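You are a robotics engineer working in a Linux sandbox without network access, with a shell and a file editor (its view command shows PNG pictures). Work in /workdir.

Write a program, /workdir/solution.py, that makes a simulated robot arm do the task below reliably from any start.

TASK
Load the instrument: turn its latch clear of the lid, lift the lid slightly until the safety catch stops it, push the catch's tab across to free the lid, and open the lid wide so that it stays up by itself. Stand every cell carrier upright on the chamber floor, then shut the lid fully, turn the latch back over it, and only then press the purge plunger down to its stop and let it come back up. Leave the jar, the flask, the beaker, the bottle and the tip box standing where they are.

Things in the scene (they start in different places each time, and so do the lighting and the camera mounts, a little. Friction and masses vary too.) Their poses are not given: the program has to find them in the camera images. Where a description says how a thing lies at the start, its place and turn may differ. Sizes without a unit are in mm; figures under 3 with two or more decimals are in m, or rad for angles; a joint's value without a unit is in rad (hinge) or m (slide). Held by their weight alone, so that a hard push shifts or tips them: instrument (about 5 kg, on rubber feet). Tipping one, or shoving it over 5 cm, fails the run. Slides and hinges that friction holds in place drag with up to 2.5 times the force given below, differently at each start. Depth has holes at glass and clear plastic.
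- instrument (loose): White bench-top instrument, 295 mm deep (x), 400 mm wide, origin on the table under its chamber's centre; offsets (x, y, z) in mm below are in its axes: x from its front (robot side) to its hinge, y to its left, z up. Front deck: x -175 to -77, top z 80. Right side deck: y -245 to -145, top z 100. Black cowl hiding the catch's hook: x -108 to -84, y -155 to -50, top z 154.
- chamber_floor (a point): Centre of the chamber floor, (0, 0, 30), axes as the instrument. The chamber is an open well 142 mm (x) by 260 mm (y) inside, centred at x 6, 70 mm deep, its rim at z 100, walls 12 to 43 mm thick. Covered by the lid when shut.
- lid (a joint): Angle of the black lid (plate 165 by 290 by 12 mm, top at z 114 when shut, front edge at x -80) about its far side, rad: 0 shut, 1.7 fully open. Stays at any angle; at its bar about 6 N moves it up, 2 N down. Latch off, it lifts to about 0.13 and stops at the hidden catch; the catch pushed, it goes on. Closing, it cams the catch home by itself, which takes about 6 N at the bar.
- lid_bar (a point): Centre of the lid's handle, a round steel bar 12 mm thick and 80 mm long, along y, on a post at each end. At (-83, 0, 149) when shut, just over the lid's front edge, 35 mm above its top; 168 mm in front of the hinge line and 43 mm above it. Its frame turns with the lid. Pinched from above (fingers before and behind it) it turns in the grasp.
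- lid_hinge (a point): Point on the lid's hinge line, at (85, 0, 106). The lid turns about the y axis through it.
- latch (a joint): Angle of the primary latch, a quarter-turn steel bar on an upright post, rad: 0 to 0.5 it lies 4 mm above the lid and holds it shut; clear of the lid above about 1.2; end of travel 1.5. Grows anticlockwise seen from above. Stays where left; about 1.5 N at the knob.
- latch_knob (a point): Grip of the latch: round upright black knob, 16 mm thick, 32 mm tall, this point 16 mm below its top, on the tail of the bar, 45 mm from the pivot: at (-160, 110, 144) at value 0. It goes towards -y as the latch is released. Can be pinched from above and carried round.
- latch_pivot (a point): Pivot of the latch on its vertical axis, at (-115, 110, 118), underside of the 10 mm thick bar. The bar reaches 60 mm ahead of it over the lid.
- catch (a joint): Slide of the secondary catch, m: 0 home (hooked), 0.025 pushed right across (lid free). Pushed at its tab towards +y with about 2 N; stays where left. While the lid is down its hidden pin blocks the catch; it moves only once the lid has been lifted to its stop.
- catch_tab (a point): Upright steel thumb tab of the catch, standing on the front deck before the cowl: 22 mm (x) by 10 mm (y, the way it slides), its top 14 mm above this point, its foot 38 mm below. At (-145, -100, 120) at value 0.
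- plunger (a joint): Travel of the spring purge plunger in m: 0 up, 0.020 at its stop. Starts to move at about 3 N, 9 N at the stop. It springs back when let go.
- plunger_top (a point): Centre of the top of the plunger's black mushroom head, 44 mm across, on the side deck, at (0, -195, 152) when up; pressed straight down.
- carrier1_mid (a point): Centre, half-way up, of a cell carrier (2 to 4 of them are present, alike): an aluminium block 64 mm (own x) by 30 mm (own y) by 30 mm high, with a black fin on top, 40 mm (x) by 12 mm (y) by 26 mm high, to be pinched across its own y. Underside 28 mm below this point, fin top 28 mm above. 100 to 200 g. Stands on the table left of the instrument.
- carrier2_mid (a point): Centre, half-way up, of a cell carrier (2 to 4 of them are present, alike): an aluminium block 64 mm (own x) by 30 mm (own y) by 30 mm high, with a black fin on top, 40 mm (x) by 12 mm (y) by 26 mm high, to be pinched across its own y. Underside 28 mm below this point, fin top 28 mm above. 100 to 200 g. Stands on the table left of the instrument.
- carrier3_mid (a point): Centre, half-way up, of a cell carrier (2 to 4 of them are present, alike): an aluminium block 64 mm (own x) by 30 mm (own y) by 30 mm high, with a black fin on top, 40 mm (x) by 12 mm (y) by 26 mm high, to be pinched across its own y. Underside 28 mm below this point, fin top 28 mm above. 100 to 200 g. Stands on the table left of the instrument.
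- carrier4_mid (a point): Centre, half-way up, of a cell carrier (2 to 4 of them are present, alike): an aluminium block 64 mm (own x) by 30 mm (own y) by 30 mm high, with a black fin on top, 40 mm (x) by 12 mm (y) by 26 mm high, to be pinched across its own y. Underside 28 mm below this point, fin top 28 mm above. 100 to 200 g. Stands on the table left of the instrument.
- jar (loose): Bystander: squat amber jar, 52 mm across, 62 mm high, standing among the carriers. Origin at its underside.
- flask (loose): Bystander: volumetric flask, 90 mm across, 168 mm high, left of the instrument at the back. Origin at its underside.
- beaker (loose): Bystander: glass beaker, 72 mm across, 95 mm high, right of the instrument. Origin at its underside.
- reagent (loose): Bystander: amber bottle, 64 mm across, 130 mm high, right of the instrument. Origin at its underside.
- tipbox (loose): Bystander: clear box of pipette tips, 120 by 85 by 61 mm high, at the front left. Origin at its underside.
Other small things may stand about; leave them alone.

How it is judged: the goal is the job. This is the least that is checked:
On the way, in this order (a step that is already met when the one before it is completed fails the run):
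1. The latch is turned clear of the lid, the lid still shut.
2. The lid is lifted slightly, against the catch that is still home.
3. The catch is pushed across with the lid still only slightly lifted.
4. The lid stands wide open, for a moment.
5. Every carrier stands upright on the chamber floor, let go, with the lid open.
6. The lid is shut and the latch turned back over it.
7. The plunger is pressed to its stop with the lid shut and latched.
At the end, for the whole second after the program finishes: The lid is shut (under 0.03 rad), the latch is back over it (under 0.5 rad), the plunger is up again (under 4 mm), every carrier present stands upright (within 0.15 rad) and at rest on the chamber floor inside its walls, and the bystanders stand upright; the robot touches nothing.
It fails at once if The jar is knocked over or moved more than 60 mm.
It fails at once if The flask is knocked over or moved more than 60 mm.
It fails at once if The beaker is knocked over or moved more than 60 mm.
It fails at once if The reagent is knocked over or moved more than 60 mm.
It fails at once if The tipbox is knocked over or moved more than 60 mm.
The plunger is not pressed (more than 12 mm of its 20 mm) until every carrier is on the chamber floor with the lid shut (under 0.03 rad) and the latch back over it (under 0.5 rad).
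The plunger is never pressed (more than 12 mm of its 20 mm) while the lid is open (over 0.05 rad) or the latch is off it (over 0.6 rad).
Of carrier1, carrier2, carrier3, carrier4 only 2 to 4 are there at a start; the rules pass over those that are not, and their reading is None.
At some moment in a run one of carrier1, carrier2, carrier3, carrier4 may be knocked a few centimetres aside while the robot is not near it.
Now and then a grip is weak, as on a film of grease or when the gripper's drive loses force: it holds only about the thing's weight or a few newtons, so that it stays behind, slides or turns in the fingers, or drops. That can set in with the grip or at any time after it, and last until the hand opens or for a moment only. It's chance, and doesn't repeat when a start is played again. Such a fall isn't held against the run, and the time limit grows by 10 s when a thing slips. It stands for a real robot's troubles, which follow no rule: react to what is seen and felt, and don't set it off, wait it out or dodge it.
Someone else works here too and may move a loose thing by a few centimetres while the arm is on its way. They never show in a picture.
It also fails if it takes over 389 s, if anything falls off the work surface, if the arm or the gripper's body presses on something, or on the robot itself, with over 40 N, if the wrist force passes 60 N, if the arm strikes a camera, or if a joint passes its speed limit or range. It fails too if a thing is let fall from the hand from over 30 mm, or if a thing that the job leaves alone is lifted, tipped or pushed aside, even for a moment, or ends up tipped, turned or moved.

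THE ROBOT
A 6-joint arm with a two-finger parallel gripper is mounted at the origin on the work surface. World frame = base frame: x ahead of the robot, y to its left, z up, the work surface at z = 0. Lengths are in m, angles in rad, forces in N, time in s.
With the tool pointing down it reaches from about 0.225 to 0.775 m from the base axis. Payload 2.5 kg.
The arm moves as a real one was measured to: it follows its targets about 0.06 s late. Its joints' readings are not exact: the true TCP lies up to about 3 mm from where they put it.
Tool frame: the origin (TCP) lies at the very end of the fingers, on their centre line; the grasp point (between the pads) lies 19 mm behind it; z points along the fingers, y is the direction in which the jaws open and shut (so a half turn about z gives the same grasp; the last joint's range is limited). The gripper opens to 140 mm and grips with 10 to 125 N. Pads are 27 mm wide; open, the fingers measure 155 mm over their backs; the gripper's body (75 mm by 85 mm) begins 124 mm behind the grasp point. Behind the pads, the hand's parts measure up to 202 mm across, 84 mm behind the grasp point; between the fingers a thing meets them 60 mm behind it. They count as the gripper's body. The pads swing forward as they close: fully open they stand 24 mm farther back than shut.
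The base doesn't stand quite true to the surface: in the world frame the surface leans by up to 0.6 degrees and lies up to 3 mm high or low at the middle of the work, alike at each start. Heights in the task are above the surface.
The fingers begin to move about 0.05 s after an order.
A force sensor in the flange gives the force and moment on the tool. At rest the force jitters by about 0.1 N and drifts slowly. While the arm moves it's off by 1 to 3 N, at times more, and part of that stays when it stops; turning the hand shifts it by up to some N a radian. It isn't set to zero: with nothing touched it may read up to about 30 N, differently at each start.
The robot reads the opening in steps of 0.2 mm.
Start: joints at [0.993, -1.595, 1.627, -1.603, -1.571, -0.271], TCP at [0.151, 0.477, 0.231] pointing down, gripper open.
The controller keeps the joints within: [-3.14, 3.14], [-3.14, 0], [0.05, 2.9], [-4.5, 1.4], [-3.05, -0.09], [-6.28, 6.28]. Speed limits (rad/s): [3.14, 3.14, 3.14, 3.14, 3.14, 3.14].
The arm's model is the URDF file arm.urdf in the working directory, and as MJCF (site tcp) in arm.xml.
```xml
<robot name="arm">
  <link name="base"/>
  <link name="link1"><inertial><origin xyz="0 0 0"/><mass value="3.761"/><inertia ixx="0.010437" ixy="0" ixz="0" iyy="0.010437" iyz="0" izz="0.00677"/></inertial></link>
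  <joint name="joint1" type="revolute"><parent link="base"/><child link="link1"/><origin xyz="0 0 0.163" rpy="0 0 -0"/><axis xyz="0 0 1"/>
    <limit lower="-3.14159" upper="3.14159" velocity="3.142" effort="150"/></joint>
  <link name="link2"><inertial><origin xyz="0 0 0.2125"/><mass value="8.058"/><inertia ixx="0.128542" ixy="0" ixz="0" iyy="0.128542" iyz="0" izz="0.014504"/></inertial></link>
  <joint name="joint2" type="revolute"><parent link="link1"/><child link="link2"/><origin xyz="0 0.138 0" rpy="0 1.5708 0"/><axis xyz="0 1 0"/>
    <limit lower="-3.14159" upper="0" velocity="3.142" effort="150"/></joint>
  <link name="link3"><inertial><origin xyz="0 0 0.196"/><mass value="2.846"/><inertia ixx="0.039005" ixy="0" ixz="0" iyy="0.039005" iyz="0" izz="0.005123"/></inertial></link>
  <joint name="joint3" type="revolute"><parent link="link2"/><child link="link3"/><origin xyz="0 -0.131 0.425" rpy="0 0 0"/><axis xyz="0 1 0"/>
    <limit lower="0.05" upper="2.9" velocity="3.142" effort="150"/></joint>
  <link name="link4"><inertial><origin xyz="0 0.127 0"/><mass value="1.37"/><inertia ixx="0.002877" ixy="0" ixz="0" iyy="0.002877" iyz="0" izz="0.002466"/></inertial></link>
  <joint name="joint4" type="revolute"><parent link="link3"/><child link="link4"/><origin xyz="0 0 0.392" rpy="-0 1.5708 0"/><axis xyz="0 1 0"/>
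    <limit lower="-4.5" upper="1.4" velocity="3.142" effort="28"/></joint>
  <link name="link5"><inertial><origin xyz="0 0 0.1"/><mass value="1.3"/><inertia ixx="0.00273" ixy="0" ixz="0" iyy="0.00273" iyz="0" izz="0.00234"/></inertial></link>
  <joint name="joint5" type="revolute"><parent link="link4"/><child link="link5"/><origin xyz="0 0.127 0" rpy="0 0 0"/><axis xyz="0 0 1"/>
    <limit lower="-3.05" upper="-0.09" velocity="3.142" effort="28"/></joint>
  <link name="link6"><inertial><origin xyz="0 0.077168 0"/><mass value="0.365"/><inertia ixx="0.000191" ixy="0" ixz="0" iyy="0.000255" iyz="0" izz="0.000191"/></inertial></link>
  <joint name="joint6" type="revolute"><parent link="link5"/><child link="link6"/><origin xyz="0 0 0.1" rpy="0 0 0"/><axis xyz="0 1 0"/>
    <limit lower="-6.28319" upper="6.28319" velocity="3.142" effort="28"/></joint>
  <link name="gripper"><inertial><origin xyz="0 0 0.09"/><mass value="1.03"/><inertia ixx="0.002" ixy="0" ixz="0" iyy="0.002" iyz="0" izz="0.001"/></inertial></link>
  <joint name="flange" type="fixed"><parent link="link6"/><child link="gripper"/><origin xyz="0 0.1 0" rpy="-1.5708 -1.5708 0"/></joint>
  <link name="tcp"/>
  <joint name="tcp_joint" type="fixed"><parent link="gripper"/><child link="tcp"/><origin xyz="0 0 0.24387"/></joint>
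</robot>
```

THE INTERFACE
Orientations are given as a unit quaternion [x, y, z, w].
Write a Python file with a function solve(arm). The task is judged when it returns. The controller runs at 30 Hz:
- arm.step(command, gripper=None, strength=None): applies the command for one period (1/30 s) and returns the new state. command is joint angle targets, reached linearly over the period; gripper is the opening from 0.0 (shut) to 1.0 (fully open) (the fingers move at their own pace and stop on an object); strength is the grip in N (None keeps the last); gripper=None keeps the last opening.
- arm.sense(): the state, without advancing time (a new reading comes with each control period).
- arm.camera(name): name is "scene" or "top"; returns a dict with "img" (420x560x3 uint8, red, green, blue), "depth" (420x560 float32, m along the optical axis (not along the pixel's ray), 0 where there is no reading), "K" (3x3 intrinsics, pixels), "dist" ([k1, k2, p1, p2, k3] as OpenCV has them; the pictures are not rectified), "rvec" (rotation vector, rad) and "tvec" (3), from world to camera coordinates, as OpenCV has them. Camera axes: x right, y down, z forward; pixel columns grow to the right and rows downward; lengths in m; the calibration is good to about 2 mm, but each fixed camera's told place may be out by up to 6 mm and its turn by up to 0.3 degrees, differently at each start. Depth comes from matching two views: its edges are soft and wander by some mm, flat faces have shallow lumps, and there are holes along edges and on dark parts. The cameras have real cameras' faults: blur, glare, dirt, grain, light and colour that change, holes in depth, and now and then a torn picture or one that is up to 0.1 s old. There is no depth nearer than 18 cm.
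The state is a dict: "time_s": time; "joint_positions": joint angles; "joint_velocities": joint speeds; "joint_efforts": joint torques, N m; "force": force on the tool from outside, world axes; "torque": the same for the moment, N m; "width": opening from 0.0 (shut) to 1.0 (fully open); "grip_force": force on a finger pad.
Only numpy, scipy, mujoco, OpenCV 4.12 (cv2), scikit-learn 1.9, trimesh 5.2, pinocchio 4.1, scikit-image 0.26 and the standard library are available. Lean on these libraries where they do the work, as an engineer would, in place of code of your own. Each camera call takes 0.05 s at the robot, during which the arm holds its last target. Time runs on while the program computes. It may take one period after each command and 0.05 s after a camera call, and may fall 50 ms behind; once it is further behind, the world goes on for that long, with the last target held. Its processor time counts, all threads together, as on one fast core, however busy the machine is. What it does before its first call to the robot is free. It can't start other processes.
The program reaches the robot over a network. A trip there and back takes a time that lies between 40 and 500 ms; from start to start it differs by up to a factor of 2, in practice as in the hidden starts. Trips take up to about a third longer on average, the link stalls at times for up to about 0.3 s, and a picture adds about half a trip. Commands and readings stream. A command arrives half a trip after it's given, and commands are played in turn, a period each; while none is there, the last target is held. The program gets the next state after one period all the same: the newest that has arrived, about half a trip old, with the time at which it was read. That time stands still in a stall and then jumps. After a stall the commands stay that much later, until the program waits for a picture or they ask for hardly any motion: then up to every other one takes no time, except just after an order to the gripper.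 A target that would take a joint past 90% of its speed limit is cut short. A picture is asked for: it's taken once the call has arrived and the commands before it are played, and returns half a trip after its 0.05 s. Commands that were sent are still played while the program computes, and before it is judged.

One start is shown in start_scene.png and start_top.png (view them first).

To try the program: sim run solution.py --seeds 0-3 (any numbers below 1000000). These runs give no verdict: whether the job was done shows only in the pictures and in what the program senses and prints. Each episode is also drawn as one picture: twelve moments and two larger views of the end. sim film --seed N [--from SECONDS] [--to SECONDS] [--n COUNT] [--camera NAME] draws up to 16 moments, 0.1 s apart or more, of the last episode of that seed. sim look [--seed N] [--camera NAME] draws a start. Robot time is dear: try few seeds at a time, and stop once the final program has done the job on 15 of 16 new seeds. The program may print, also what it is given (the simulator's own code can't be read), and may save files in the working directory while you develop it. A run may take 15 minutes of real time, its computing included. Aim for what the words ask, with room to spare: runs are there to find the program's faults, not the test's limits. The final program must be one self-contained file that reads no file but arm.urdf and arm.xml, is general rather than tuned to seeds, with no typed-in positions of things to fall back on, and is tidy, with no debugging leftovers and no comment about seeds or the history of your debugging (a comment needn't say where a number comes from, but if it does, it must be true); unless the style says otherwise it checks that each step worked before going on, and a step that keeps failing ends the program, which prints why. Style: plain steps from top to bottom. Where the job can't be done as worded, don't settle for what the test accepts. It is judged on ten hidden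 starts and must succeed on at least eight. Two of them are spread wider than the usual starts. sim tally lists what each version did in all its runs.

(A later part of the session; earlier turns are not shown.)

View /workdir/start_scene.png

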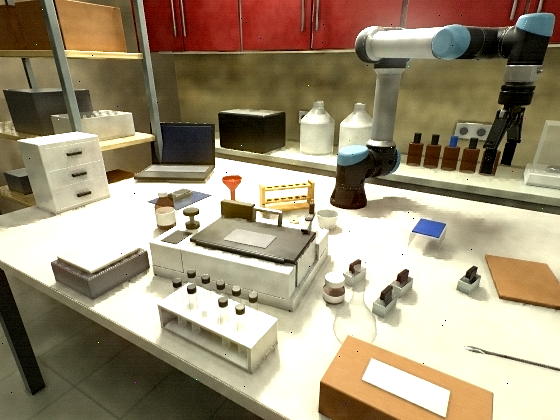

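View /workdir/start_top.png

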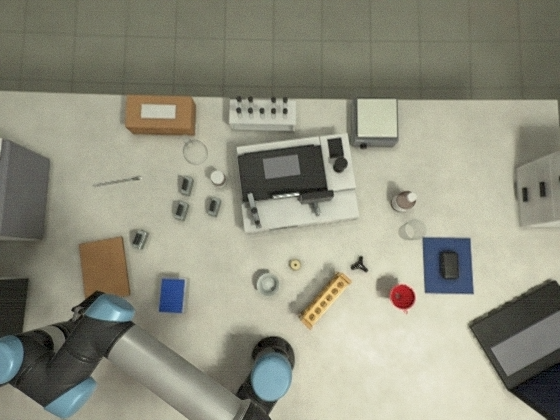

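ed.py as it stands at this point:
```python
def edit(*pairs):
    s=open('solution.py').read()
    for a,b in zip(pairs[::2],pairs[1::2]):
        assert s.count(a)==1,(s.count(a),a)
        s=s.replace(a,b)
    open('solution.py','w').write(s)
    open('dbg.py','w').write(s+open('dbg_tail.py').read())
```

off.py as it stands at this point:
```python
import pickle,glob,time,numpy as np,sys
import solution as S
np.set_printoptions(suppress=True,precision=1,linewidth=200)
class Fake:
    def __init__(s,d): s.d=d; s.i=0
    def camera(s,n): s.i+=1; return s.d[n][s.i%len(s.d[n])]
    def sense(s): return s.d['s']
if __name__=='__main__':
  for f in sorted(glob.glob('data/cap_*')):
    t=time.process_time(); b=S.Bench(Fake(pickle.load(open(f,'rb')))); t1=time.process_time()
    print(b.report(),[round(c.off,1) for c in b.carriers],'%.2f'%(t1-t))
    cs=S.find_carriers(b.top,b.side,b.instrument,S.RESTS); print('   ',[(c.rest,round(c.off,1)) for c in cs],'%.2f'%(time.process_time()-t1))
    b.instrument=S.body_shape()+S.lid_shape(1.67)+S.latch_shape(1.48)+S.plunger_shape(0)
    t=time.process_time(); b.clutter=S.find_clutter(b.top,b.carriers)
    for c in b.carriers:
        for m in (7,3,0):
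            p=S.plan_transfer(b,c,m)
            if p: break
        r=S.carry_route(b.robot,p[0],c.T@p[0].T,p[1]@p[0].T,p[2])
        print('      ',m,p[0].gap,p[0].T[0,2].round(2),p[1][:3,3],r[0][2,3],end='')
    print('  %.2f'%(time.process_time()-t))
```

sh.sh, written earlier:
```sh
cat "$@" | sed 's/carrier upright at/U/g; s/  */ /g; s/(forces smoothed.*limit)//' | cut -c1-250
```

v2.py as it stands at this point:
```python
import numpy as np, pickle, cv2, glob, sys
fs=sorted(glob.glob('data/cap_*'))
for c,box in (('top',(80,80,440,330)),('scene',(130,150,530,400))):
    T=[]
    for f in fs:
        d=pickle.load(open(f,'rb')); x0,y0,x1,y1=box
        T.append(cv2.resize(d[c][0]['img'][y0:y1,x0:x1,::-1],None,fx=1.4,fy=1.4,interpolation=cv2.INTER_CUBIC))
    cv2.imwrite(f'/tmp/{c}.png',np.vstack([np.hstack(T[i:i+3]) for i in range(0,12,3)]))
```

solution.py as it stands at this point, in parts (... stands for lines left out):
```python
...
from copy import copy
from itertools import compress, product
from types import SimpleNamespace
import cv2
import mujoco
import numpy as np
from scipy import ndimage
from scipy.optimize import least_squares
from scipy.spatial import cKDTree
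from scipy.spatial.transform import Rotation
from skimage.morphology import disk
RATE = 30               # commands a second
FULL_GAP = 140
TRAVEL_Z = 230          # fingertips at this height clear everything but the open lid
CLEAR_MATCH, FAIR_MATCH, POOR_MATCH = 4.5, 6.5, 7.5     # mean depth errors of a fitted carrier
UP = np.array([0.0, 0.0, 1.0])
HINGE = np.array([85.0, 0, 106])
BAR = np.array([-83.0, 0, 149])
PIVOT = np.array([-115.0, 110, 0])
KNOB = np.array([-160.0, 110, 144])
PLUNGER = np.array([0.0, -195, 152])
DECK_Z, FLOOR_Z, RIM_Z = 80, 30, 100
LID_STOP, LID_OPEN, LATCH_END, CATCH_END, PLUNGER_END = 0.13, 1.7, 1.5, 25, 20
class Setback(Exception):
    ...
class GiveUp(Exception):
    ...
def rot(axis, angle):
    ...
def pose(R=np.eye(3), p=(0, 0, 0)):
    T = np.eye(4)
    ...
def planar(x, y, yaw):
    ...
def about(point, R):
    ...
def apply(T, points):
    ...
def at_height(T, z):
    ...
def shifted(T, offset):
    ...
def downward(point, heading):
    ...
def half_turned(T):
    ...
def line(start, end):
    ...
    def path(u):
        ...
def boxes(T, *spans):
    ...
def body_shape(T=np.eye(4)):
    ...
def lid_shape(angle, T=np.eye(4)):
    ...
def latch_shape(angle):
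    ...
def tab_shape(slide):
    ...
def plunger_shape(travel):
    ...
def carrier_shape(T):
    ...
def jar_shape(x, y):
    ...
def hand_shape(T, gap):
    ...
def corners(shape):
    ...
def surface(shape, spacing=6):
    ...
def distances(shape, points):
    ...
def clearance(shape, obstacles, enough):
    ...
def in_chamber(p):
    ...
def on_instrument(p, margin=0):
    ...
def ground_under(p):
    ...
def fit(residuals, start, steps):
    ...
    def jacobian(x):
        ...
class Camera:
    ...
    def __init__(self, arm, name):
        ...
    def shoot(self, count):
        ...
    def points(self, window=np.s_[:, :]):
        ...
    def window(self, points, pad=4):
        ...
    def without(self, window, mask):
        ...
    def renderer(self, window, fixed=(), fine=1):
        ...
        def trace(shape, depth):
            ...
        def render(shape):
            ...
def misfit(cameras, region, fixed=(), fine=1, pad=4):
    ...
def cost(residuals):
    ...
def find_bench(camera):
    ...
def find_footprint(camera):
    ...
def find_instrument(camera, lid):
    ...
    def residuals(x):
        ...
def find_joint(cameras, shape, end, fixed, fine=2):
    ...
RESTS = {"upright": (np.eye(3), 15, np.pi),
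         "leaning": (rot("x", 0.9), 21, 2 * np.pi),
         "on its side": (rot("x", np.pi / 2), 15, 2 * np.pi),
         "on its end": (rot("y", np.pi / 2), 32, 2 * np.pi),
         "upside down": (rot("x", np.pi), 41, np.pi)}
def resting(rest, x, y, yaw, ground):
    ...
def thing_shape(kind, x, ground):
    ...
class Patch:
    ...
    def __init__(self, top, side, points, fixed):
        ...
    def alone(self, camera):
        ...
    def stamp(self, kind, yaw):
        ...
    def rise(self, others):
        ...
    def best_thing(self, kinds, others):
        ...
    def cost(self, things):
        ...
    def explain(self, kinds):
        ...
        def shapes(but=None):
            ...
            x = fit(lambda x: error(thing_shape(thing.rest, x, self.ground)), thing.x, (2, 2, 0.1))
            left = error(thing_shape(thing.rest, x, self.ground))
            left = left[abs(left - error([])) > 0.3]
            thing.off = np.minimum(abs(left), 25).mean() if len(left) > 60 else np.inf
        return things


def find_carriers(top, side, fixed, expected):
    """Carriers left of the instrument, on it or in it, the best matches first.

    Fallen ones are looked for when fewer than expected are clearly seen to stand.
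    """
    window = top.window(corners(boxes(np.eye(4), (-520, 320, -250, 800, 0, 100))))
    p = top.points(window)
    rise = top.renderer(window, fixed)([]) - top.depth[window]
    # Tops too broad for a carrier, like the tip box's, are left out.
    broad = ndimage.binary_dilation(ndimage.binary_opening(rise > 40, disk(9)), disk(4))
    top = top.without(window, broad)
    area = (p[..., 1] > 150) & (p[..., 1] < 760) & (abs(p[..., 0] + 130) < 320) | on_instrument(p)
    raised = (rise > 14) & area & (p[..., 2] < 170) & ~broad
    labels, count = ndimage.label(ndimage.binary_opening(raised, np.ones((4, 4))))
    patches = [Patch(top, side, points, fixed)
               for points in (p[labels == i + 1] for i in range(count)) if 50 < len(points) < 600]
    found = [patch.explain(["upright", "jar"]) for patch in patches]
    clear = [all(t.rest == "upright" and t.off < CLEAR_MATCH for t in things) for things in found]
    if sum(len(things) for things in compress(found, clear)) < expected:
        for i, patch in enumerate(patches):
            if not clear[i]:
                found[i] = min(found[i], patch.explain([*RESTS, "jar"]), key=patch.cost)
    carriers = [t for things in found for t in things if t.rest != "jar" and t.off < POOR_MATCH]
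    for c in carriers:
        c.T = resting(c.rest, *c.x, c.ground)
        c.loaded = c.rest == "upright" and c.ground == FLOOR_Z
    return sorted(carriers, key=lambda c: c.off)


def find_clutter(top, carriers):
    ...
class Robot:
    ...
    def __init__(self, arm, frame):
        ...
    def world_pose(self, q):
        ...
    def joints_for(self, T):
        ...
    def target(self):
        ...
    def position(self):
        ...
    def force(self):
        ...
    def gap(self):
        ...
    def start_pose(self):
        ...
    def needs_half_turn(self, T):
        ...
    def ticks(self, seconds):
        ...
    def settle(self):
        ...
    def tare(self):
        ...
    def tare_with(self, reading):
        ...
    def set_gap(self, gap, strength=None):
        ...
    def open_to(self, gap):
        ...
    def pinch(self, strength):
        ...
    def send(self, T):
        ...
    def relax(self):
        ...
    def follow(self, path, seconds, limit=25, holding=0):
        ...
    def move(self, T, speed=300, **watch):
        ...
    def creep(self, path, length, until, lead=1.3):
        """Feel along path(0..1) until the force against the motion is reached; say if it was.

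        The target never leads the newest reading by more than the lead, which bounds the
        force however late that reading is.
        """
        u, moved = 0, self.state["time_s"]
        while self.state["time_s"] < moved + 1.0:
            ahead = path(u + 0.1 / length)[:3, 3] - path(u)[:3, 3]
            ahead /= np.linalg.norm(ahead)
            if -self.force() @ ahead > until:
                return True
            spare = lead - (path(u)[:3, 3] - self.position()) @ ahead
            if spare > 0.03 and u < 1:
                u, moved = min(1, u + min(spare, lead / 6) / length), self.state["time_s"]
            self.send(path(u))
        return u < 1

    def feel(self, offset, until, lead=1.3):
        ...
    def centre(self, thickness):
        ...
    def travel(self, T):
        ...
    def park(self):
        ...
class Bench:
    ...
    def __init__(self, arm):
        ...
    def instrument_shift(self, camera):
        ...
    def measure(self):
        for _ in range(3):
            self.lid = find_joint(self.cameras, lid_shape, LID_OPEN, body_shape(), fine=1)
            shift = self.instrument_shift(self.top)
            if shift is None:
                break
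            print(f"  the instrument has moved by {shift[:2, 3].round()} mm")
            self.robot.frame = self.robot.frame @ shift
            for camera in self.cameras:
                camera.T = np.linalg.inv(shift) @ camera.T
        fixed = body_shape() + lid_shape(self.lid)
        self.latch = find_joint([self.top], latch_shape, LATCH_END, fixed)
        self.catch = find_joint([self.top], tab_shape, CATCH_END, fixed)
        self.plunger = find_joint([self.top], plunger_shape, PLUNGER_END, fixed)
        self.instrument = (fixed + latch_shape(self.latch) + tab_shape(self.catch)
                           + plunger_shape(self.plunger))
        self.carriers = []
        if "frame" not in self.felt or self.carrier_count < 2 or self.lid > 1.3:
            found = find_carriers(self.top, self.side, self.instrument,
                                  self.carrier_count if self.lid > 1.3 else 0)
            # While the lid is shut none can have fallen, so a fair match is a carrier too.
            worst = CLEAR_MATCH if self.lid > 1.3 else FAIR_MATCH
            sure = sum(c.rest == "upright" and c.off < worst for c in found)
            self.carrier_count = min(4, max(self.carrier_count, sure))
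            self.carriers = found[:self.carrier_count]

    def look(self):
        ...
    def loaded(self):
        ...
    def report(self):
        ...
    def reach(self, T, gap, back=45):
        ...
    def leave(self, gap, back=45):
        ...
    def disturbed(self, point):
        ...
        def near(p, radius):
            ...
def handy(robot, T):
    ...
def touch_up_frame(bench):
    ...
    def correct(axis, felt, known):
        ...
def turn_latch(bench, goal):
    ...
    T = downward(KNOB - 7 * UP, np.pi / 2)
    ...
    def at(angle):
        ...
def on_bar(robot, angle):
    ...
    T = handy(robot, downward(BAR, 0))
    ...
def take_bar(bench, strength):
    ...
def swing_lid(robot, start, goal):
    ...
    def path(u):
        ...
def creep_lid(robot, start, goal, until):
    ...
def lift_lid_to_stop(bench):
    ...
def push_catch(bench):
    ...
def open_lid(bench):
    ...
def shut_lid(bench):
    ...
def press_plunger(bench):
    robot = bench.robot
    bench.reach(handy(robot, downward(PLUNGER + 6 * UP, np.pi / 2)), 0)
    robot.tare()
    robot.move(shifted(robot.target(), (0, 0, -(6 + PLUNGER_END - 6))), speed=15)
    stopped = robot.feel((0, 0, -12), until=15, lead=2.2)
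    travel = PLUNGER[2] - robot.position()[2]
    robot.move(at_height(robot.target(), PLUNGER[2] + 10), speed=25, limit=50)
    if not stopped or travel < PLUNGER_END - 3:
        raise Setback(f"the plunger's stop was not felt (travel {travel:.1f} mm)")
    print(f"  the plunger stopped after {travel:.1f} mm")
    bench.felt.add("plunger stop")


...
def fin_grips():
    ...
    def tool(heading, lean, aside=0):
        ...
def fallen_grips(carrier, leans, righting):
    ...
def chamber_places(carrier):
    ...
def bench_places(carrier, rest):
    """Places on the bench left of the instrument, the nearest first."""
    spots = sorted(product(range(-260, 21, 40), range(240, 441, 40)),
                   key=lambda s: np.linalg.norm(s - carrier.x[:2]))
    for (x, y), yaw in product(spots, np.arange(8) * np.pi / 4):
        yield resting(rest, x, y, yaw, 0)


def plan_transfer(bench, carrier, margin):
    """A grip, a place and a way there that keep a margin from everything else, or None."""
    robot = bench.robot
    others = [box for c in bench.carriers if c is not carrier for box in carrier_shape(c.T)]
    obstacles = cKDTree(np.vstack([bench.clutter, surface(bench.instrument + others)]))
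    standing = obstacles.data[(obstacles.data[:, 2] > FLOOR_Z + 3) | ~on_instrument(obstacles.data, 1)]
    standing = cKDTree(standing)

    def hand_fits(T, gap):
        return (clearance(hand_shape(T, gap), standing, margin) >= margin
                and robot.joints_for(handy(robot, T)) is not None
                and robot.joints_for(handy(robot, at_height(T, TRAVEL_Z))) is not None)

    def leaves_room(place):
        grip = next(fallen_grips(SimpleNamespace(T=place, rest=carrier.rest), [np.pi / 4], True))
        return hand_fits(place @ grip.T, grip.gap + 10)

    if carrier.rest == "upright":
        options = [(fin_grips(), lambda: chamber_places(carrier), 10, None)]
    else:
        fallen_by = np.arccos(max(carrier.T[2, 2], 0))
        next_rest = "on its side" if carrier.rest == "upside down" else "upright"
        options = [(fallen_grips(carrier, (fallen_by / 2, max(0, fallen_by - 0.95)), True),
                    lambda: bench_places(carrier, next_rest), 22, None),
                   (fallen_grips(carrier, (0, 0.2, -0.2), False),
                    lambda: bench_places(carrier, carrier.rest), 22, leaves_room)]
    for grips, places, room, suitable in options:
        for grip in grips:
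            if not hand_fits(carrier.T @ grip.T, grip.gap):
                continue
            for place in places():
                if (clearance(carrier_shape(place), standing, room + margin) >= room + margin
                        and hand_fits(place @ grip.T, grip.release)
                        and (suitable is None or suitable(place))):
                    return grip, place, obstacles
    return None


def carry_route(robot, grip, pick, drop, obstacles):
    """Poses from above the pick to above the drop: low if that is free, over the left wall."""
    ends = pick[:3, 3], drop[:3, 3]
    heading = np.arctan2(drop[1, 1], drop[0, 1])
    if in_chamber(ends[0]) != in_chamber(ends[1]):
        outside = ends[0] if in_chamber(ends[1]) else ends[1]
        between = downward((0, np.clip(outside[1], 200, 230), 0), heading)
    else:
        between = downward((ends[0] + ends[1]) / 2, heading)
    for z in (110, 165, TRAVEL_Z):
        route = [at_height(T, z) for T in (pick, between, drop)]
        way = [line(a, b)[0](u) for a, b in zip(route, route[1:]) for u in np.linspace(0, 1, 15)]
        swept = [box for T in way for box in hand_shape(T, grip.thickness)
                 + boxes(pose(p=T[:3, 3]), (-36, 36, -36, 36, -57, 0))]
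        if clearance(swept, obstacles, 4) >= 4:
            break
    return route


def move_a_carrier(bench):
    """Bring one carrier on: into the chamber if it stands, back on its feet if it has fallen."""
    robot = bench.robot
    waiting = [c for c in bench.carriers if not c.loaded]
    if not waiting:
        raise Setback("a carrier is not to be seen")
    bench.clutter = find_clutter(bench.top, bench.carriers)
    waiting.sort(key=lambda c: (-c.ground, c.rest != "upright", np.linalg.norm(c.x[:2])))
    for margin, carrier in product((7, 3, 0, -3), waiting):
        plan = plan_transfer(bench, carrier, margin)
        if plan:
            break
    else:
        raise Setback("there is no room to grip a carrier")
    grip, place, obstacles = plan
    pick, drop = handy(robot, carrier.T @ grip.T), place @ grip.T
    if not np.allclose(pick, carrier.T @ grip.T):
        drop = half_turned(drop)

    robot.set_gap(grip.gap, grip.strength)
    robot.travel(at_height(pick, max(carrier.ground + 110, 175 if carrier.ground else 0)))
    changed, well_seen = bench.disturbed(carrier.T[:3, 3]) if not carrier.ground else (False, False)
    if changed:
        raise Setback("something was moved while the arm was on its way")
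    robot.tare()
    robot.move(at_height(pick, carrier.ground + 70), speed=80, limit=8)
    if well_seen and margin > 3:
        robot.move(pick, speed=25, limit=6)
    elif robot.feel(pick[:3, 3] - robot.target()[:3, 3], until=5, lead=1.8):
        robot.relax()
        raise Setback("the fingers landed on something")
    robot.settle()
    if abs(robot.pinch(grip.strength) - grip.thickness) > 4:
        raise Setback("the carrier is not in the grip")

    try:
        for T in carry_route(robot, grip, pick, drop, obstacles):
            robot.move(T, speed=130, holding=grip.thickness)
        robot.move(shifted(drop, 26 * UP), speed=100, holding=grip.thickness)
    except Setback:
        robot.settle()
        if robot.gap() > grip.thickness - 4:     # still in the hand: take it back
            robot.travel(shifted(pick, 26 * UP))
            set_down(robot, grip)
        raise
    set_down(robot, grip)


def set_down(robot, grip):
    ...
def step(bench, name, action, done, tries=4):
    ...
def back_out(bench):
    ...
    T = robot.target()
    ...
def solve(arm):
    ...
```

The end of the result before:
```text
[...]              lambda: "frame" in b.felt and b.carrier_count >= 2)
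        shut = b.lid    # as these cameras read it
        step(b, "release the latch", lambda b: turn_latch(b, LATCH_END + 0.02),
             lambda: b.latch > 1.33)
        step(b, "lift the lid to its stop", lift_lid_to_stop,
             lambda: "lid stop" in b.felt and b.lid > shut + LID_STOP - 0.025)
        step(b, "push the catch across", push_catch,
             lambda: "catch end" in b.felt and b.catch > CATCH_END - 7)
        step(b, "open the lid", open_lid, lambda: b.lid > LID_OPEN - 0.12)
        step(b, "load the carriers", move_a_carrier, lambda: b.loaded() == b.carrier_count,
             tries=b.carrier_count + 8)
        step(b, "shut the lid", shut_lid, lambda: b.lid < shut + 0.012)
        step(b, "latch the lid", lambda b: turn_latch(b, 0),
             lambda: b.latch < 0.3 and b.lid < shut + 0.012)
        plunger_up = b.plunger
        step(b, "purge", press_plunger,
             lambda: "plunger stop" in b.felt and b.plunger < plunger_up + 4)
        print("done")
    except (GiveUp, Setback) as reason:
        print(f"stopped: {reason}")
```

```bash
cd /workdir; python - <<'E'
from ed import edit
edit('''        u, moved = 0, self.state["time_s"]
''','''        u, pressed, moved = 0, 0, self.state["time_s"]
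''',
'''            if -self.force() @ ahead > until:
                return True
''','''            pressed = pressed + 1 if -self.force() @ ahead > until else 0
            if pressed == 3:
                return True
''',
'if spare > 0.03 and u < 1:','if spare > 0.03 and u < 1 and not pressed:',
'def find_carriers(top, side, fixed, expected):','def find_carriers(top, side, fixed, base, expected):',
'''"""Carriers left of the instrument, on it or in it, the best matches first.''','''"""Carriers within reach of the base on the instrument's left, on it or in it, best first.''',
'''    area = (p[..., 1] > 150) & (p[..., 1] < 760) & (abs(p[..., 0] + 130) < 320) | on_instrument(p)
''','''    away = np.linalg.norm((p - base)[..., :2], axis=2)
    area = (p[..., 1] > 40) & (away > 200) & (away < 840) | on_instrument(p)
''',
'''            found = find_carriers(self.top, self.side, self.instrument,
''','''            base = np.linalg.inv(self.robot.frame)[:3, 3]
            found = find_carriers(self.top, self.side, self.instrument, base,
''',
'''def plan_transfer(bench, carrier, margin):
    """A grip, a place and a way there that keep a margin from everything else, or None."""''','''def plan_transfer(bench, carrier, clutter, margin):
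    """A grip and a place that keep a margin from the obstacles, and those obstacles; or None."""''',
'''    obstacles = cKDTree(np.vstack([bench.clutter, surface(bench.instrument + others)]))
    standing = obstacles.data[(obstacles.data[:, 2] > FLOOR_Z + 3) | ~on_instrument(obstacles.data, 1)]
    standing = cKDTree(standing)
''','''    walls = surface(bench.instrument)
    walls = walls[walls[:, 2] > FLOOR_Z + 3]
    obstacles = cKDTree(np.vstack([clutter, walls] + [surface([box]) for box in others]))
''',
'hand_shape(T, gap), standing, margin','hand_shape(T, gap), obstacles, margin',
'carrier_shape(place), standing, room','carrier_shape(place), obstacles, room',
'bench.clutter = find_clutter','clutter = find_clutter',
'plan = plan_transfer(bench, carrier, margin)','plan = plan_transfer(bench, carrier, clutter, margin)',
'''    try:
        for T in carry_route(robot, grip, pick, drop, obstacles):
''','''    try:
        if under_latch(carrier, bench.latch):
            robot.move(shifted(pick, (0, 35, 35)), speed=60, holding=grip.thickness)
        for T in carry_route(grip, robot.target(), drop, obstacles):
''',
'''def carry_route(robot, grip, pick, drop, obstacles):''','''def under_latch(carrier, latch):
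    """Whether the carrier would meet the end of the open latch if lifted straight up."""
    lifted = [box for z in range(60, 150, 15) for box in carrier_shape(at_height(carrier.T, z))]
    return not carrier.ground and distances(lifted, surface(latch_shape(latch))).min() < 5


def carry_route(grip, pick, drop, obstacles):''',
'''    robot.travel(at_height(pick, max(carrier.ground + 110, 175 if carrier.ground else 0)))
    changed, well_seen = bench.disturbed(carrier.T[:3, 3]) if not carrier.ground else (False, False)
''','''    robot.travel(at_height(pick, 190 if carrier.ground else 110))
    changed, well_seen = (False, False) if carrier.ground else bench.disturbed(carrier.T[:3, 3])
''',
'''(0, 0, -(6 + PLUNGER_END - 6))), speed=15)''','''-PLUNGER_END * UP), speed=15)    # 6 mm short of the stop''')
E
python - <<'E'
import off,pickle,glob,solution as S,numpy as np
for f in sorted(glob.glob('data/cap_*'))[:2]:
    c=S.Camera(off.Fake(pickle.load(open(f,'rb'))),'top'); c.T=np.linalg.inv(S.find_bench(c))@c.T; p=c.points()
    print([np.nanpercentile(p[w][...,2],[30,60]).round() for w in (np.s_[102:130,355:388],np.s_[104:122,225:285],np.s_[102:128,122:175])])
E
awk 'length>100' solution.py
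cat > hookL.py <<'E'

def _hook():
    global swing_lid, carry_route
    s0=swing_lid; n=[0,0]
    def s(robot,a,b):
        if a<.3 and b>1 and not n[0]:
            n[0]=1; s0(robot,a,.75); raise Setback('test')
        if a>1.5 and n[0]==1:
            n[0]=2; s0(robot,a,1.15); raise Setback('test')
        s0(robot,a,b)
    swing_lid=s
E
cat > hookD.py <<'E'

def _hook():
    f0=Robot.send; ys=[260,138,60]
    def send(s,T):
        if ys and s.state['grip_force']>15 and 9<s.gap()<13 and T[2,3]>160 and abs(T[0,3])<20 and 40<T[1,3]<ys[0] and T[2,2]<-.99:
            print('   DROP at',T[:3,3]); ys.pop(0); s.arm.step(s.q,30/140); n[0]=12
        if n[0]:
            n[0]-=1
            if not n[0]: s.arm.step(s.q,0.)
        f0(s,T)
    n=[0]; Robot.send=send
E
cat dbg.py hookL.py > hL.py; cat dbg.py hookD.py > hD.py
sim run hL.py --seeds 3 >rA.txt & sim run hD.py --seeds 4,6 > rB.txt ; wait; sh sh.sh r[AB].txt | grep -v -e corrected -e printed
```

```text
[array([71., 73.]), array([63., 67.]), array([69., 71.])]
[array([72., 73.]), array([63., 69.]), array([69., 71.])]
seed 3: ran (227.49 s, 6.2 s of it while the program computed)
 peaks : {'wrist_N': 34.66, 'joint_speed': 0.6}; upsets: ['carrier3 knocked at 35.6 s', 'carrier1 was moved 25 mm at 37.6 s']
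 start: lid -0.002, latch 0.13, catch 3 mm, plunger 3 mm; U [-81. 596. 15.]; U [ 22. 285. 15.]
 32.3 s find the instrument by touch: lid -0.001, latch 0.09, catch 2 mm, plunger 1 mm
 45.3 s release the latch: lid -0.001, latch 1.51, catch 1 mm, plunger 3 mm
 60.0 s lift the lid to its stop: lid 0.128, latch 1.50, catch 3 mm, plunger 1 mm
 74.6 s push the catch across: lid 0.125, latch 1.50, catch 27 mm, plunger 3 mm
 setback: test
 91.3 s open the lid: lid 0.731, latch 1.50, catch 27 mm, plunger 4 mm
 106.9 s open the lid: lid 1.678, latch 1.52, catch 27 mm, plunger 4 mm; U [-106. 663. 15.]; U [ 9. 306. 15.]
 132.9 s load the carriers: lid 1.672, latch 1.50, catch 27 mm, plunger 4 mm; U [-105. 663. 15.]; U [ 5. -75. 45.]
 159.3 s load the carriers: lid 1.675, latch 1.54, catch 28 mm, plunger 4 mm; U [ 4. -75. 45.]; U [ 7. -28. 45.]
 setback: test
 175.0 s shut the lid: lid 1.155, latch 1.53, catch 27 mm, plunger 4 mm
 195.8 s shut the lid: lid -0.001, latch 1.51, catch 5 mm, plunger 4 mm
 208.9 s latch the lid: lid -0.004, latch 0.04, catch 5 mm, plunger 4 mm
 the plunger stopped after 21.1 mm
 223.9 s purge: lid -0.002, latch 0.03, catch 5 mm, plunger 4 mm
 done
 logs/235293687.pkl
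seed 3 drawn, picture: /workdir/pics/film_43_3.png
1 run
seed 4: ran (388.83 s, 110.19 s of it while the program computed)
 peaks : {'wrist_N': 26.74, 'joint_speed': 0.6}
 start: lid -0.000, latch 0.10, catch -0 mm, plunger 1 mm; U [-106. 435. 15.]; U [-241. 313. 15.]
 29.5 s find the instrument by touch: lid 0.000, latch 0.10, catch -0 mm, plunger 2 mm
 42.0 s release the latch: lid -0.000, latch 1.48, catch -1 mm, plunger 1 mm
 55.0 s lift the lid to its stop: lid 0.125, latch 1.50, catch -1 mm, plunger 2 mm
 67.9 s push the catch across: lid 0.126, latch 1.49, catch 25 mm, plunger 1 mm
 86.9 s open the lid: lid 1.660, latch 1.49, catch 26 mm, plunger 2 mm; U [-106. 434. 15.]; U [-239. 313. 15.]
 DROP at [-18.9 236.6 165. ]
 setback: the grip was lost
 107.3 s load the carriers: lid 1.661, latch 1.49, catch 26 mm, plunger 3 mm; carrier on its side at [-27. 195. 15.]; U [-106. 434. 15.]
 DROP at [ 1.9 135. 165. ]
 setback: the grip was lost
 133.0 s load the carriers: lid 1.662, latch 1.47, catch 27 mm, plunger 2 mm; carrier on its side at [16. 65. 45.]; carrier on its side at [-28. 194. 15.]
 175.0 s load the carriers: lid 1.660, latch 1.50, catch 27 mm, plunger 2 mm; carrier on its side at [-103. 240. 15.]; carrier on its side at [-27. 195. 15.]
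 210.2 s load the carriers: lid 1.662, latch 1.48, catch 26 mm, plunger 2 mm; carrier on its side at [-103. 240. 15.]; carrier on its side at [-179. 238. 15.]
 243.0 s load the carriers: lid 1.661, latch 1.49, catch 25 mm, plunger 2 mm; carrier on its side at [-179. 240. 15.]; U [-100. 241. 15.]
 setback: the grip was lost
 264.4 s load the carriers: lid 1.662, latch 1.48, catch 27 mm, plunger 1 mm; carrier on its side at [-179. 239. 15.]; U [-101. 240. 15.]
 setback: the grip was lost
 286.5 s load the carriers: lid 1.662, latch 1.49, catch 25 mm, plunger 1 mm; carrier on its side at [-179. 239. 15.]; U [-101. 240. 15.]
 DROP at [ 3.4 57.9 165. ]
 setback: the grip was lost
 312.7 s load the carriers: lid 1.662, latch 1.48, catch 26 mm, plunger 1 mm; carrier on its side at [-8. 87. 45.]; carrier on its side at [-180. 240. 15.]
 344.1 s load the carriers: lid 1.662, latch 1.50, catch 27 mm, plunger 1 mm; carrier on its side at [-7. 86. 45.]; U [-178. 241. 15.]
 375.3 s load the carriers: lid 1.665, latch 1.46, catch 25 mm, plunger 1 mm; carrier on its side at [-7. 87. 45.]; U [ 6. -75. 45.]
 stopped: could not load the carriers in 10 tries
 logs/235653732.pkl
seed 6: ran (300.92 s, 11.04 s of it while the program computed)
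 peaks : {'wrist_N': 31.49, 'joint_speed': 0.62}; upsets: ['carrier1 knocked at 21.1 s']
 start: lid -0.002, latch 0.13, catch 0 mm, plunger 1 mm; U [-24. 370. 15.]; U [-252. 417. 15.]; U [-112. 231. 15.]
 29.7 s find the instrument by touch: lid -0.001, latch 0.11, catch -0 mm, plunger 0 mm
 42.0 s release the latch: lid -0.003, latch 1.50, catch -0 mm, plunger 1 mm
 56.0 s lift the lid to its stop: lid 0.123, latch 1.50, catch -0 mm, plunger 0 mm
 69.3 s push the catch across: lid 0.124, latch 1.51, catch 26 mm, plunger 1 mm
 88.4 s open the lid: lid 1.677, latch 1.48, catch 28 mm, plunger 1 mm; U [-242. 478. 15.]; U [-24. 370. 15.]; U [-112. 230. 15.]
 DROP at [-16.3 230. 165. ]
 setback: the grip was lost
 103.4 s load the carriers: lid 1.676, latch 1.50, catch 27 mm, plunger 1 mm; U [-24. 369. 15.]; U [-242. 479. 15.]; U [-46. 213. 15.]
 DROP at [ 1.7 132.8 165. ]
 setback: the grip was lost
 118.7 s load the carriers: lid 1.676, latch 1.49, catch 27 mm, plunger 4 mm; U [43. 99. 45.]; U [-25. 370. 15.]; U [-243. 478. 15.]
 DROP at [ 3.4 57.9 165. ]
 setback: the grip was lost
 135.2 s load the carriers: lid 1.676, latch 1.47, catch 28 mm, plunger 3 mm; U [-242. 478. 15.]; U [43. 99. 45.]; carrier on its side at [ -7. -25. 45.]
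 176.3 s load the carriers: lid 1.675, latch 1.47, catch 28 mm, plunger 1 mm; carrier on its side at [-21. 242. 15.]; U [-242. 479. 15.]; U [43. 99. 45.]
 201.8 s load the carriers: lid 1.671, latch 1.49, catch 27 mm, plunger 0 mm; carrier on its side at [-21. 242. 15.]; U [42. 99. 45.]; U [ 7. -76. 45.]
 225.6 s load the carriers: lid 1.672, latch 1.49, catch 27 mm, plunger 1 mm; U [43. 99. 45.]; U [ 10. -75. 45.]; U [-20. 241. 15.]
 248.1 s load the carriers: lid 1.675, latch 1.49, catch 28 mm, plunger 0 mm; U [43. 99. 45.]; U [ 9. -74. 45.]; U [ 7. -24. 45.]
 271.3 s shut the lid: lid -0.003, latch 1.50, catch 2 mm, plunger 0 mm
 283.8 s latch the lid: lid -0.003, latch -0.03, catch 1 mm, plunger 0 mm
 the plunger stopped after 20.9 mm
 297.7 s purge: lid -0.000, latch -0.03, catch 2 mm, plunger 1 mm
 done
 logs/235417434.pkl
seed 4 drawn, picture: /workdir/pics/film_45_4.png
seed 6 drawn, picture: /workdir/pics/film_45_6.png
2 run
```

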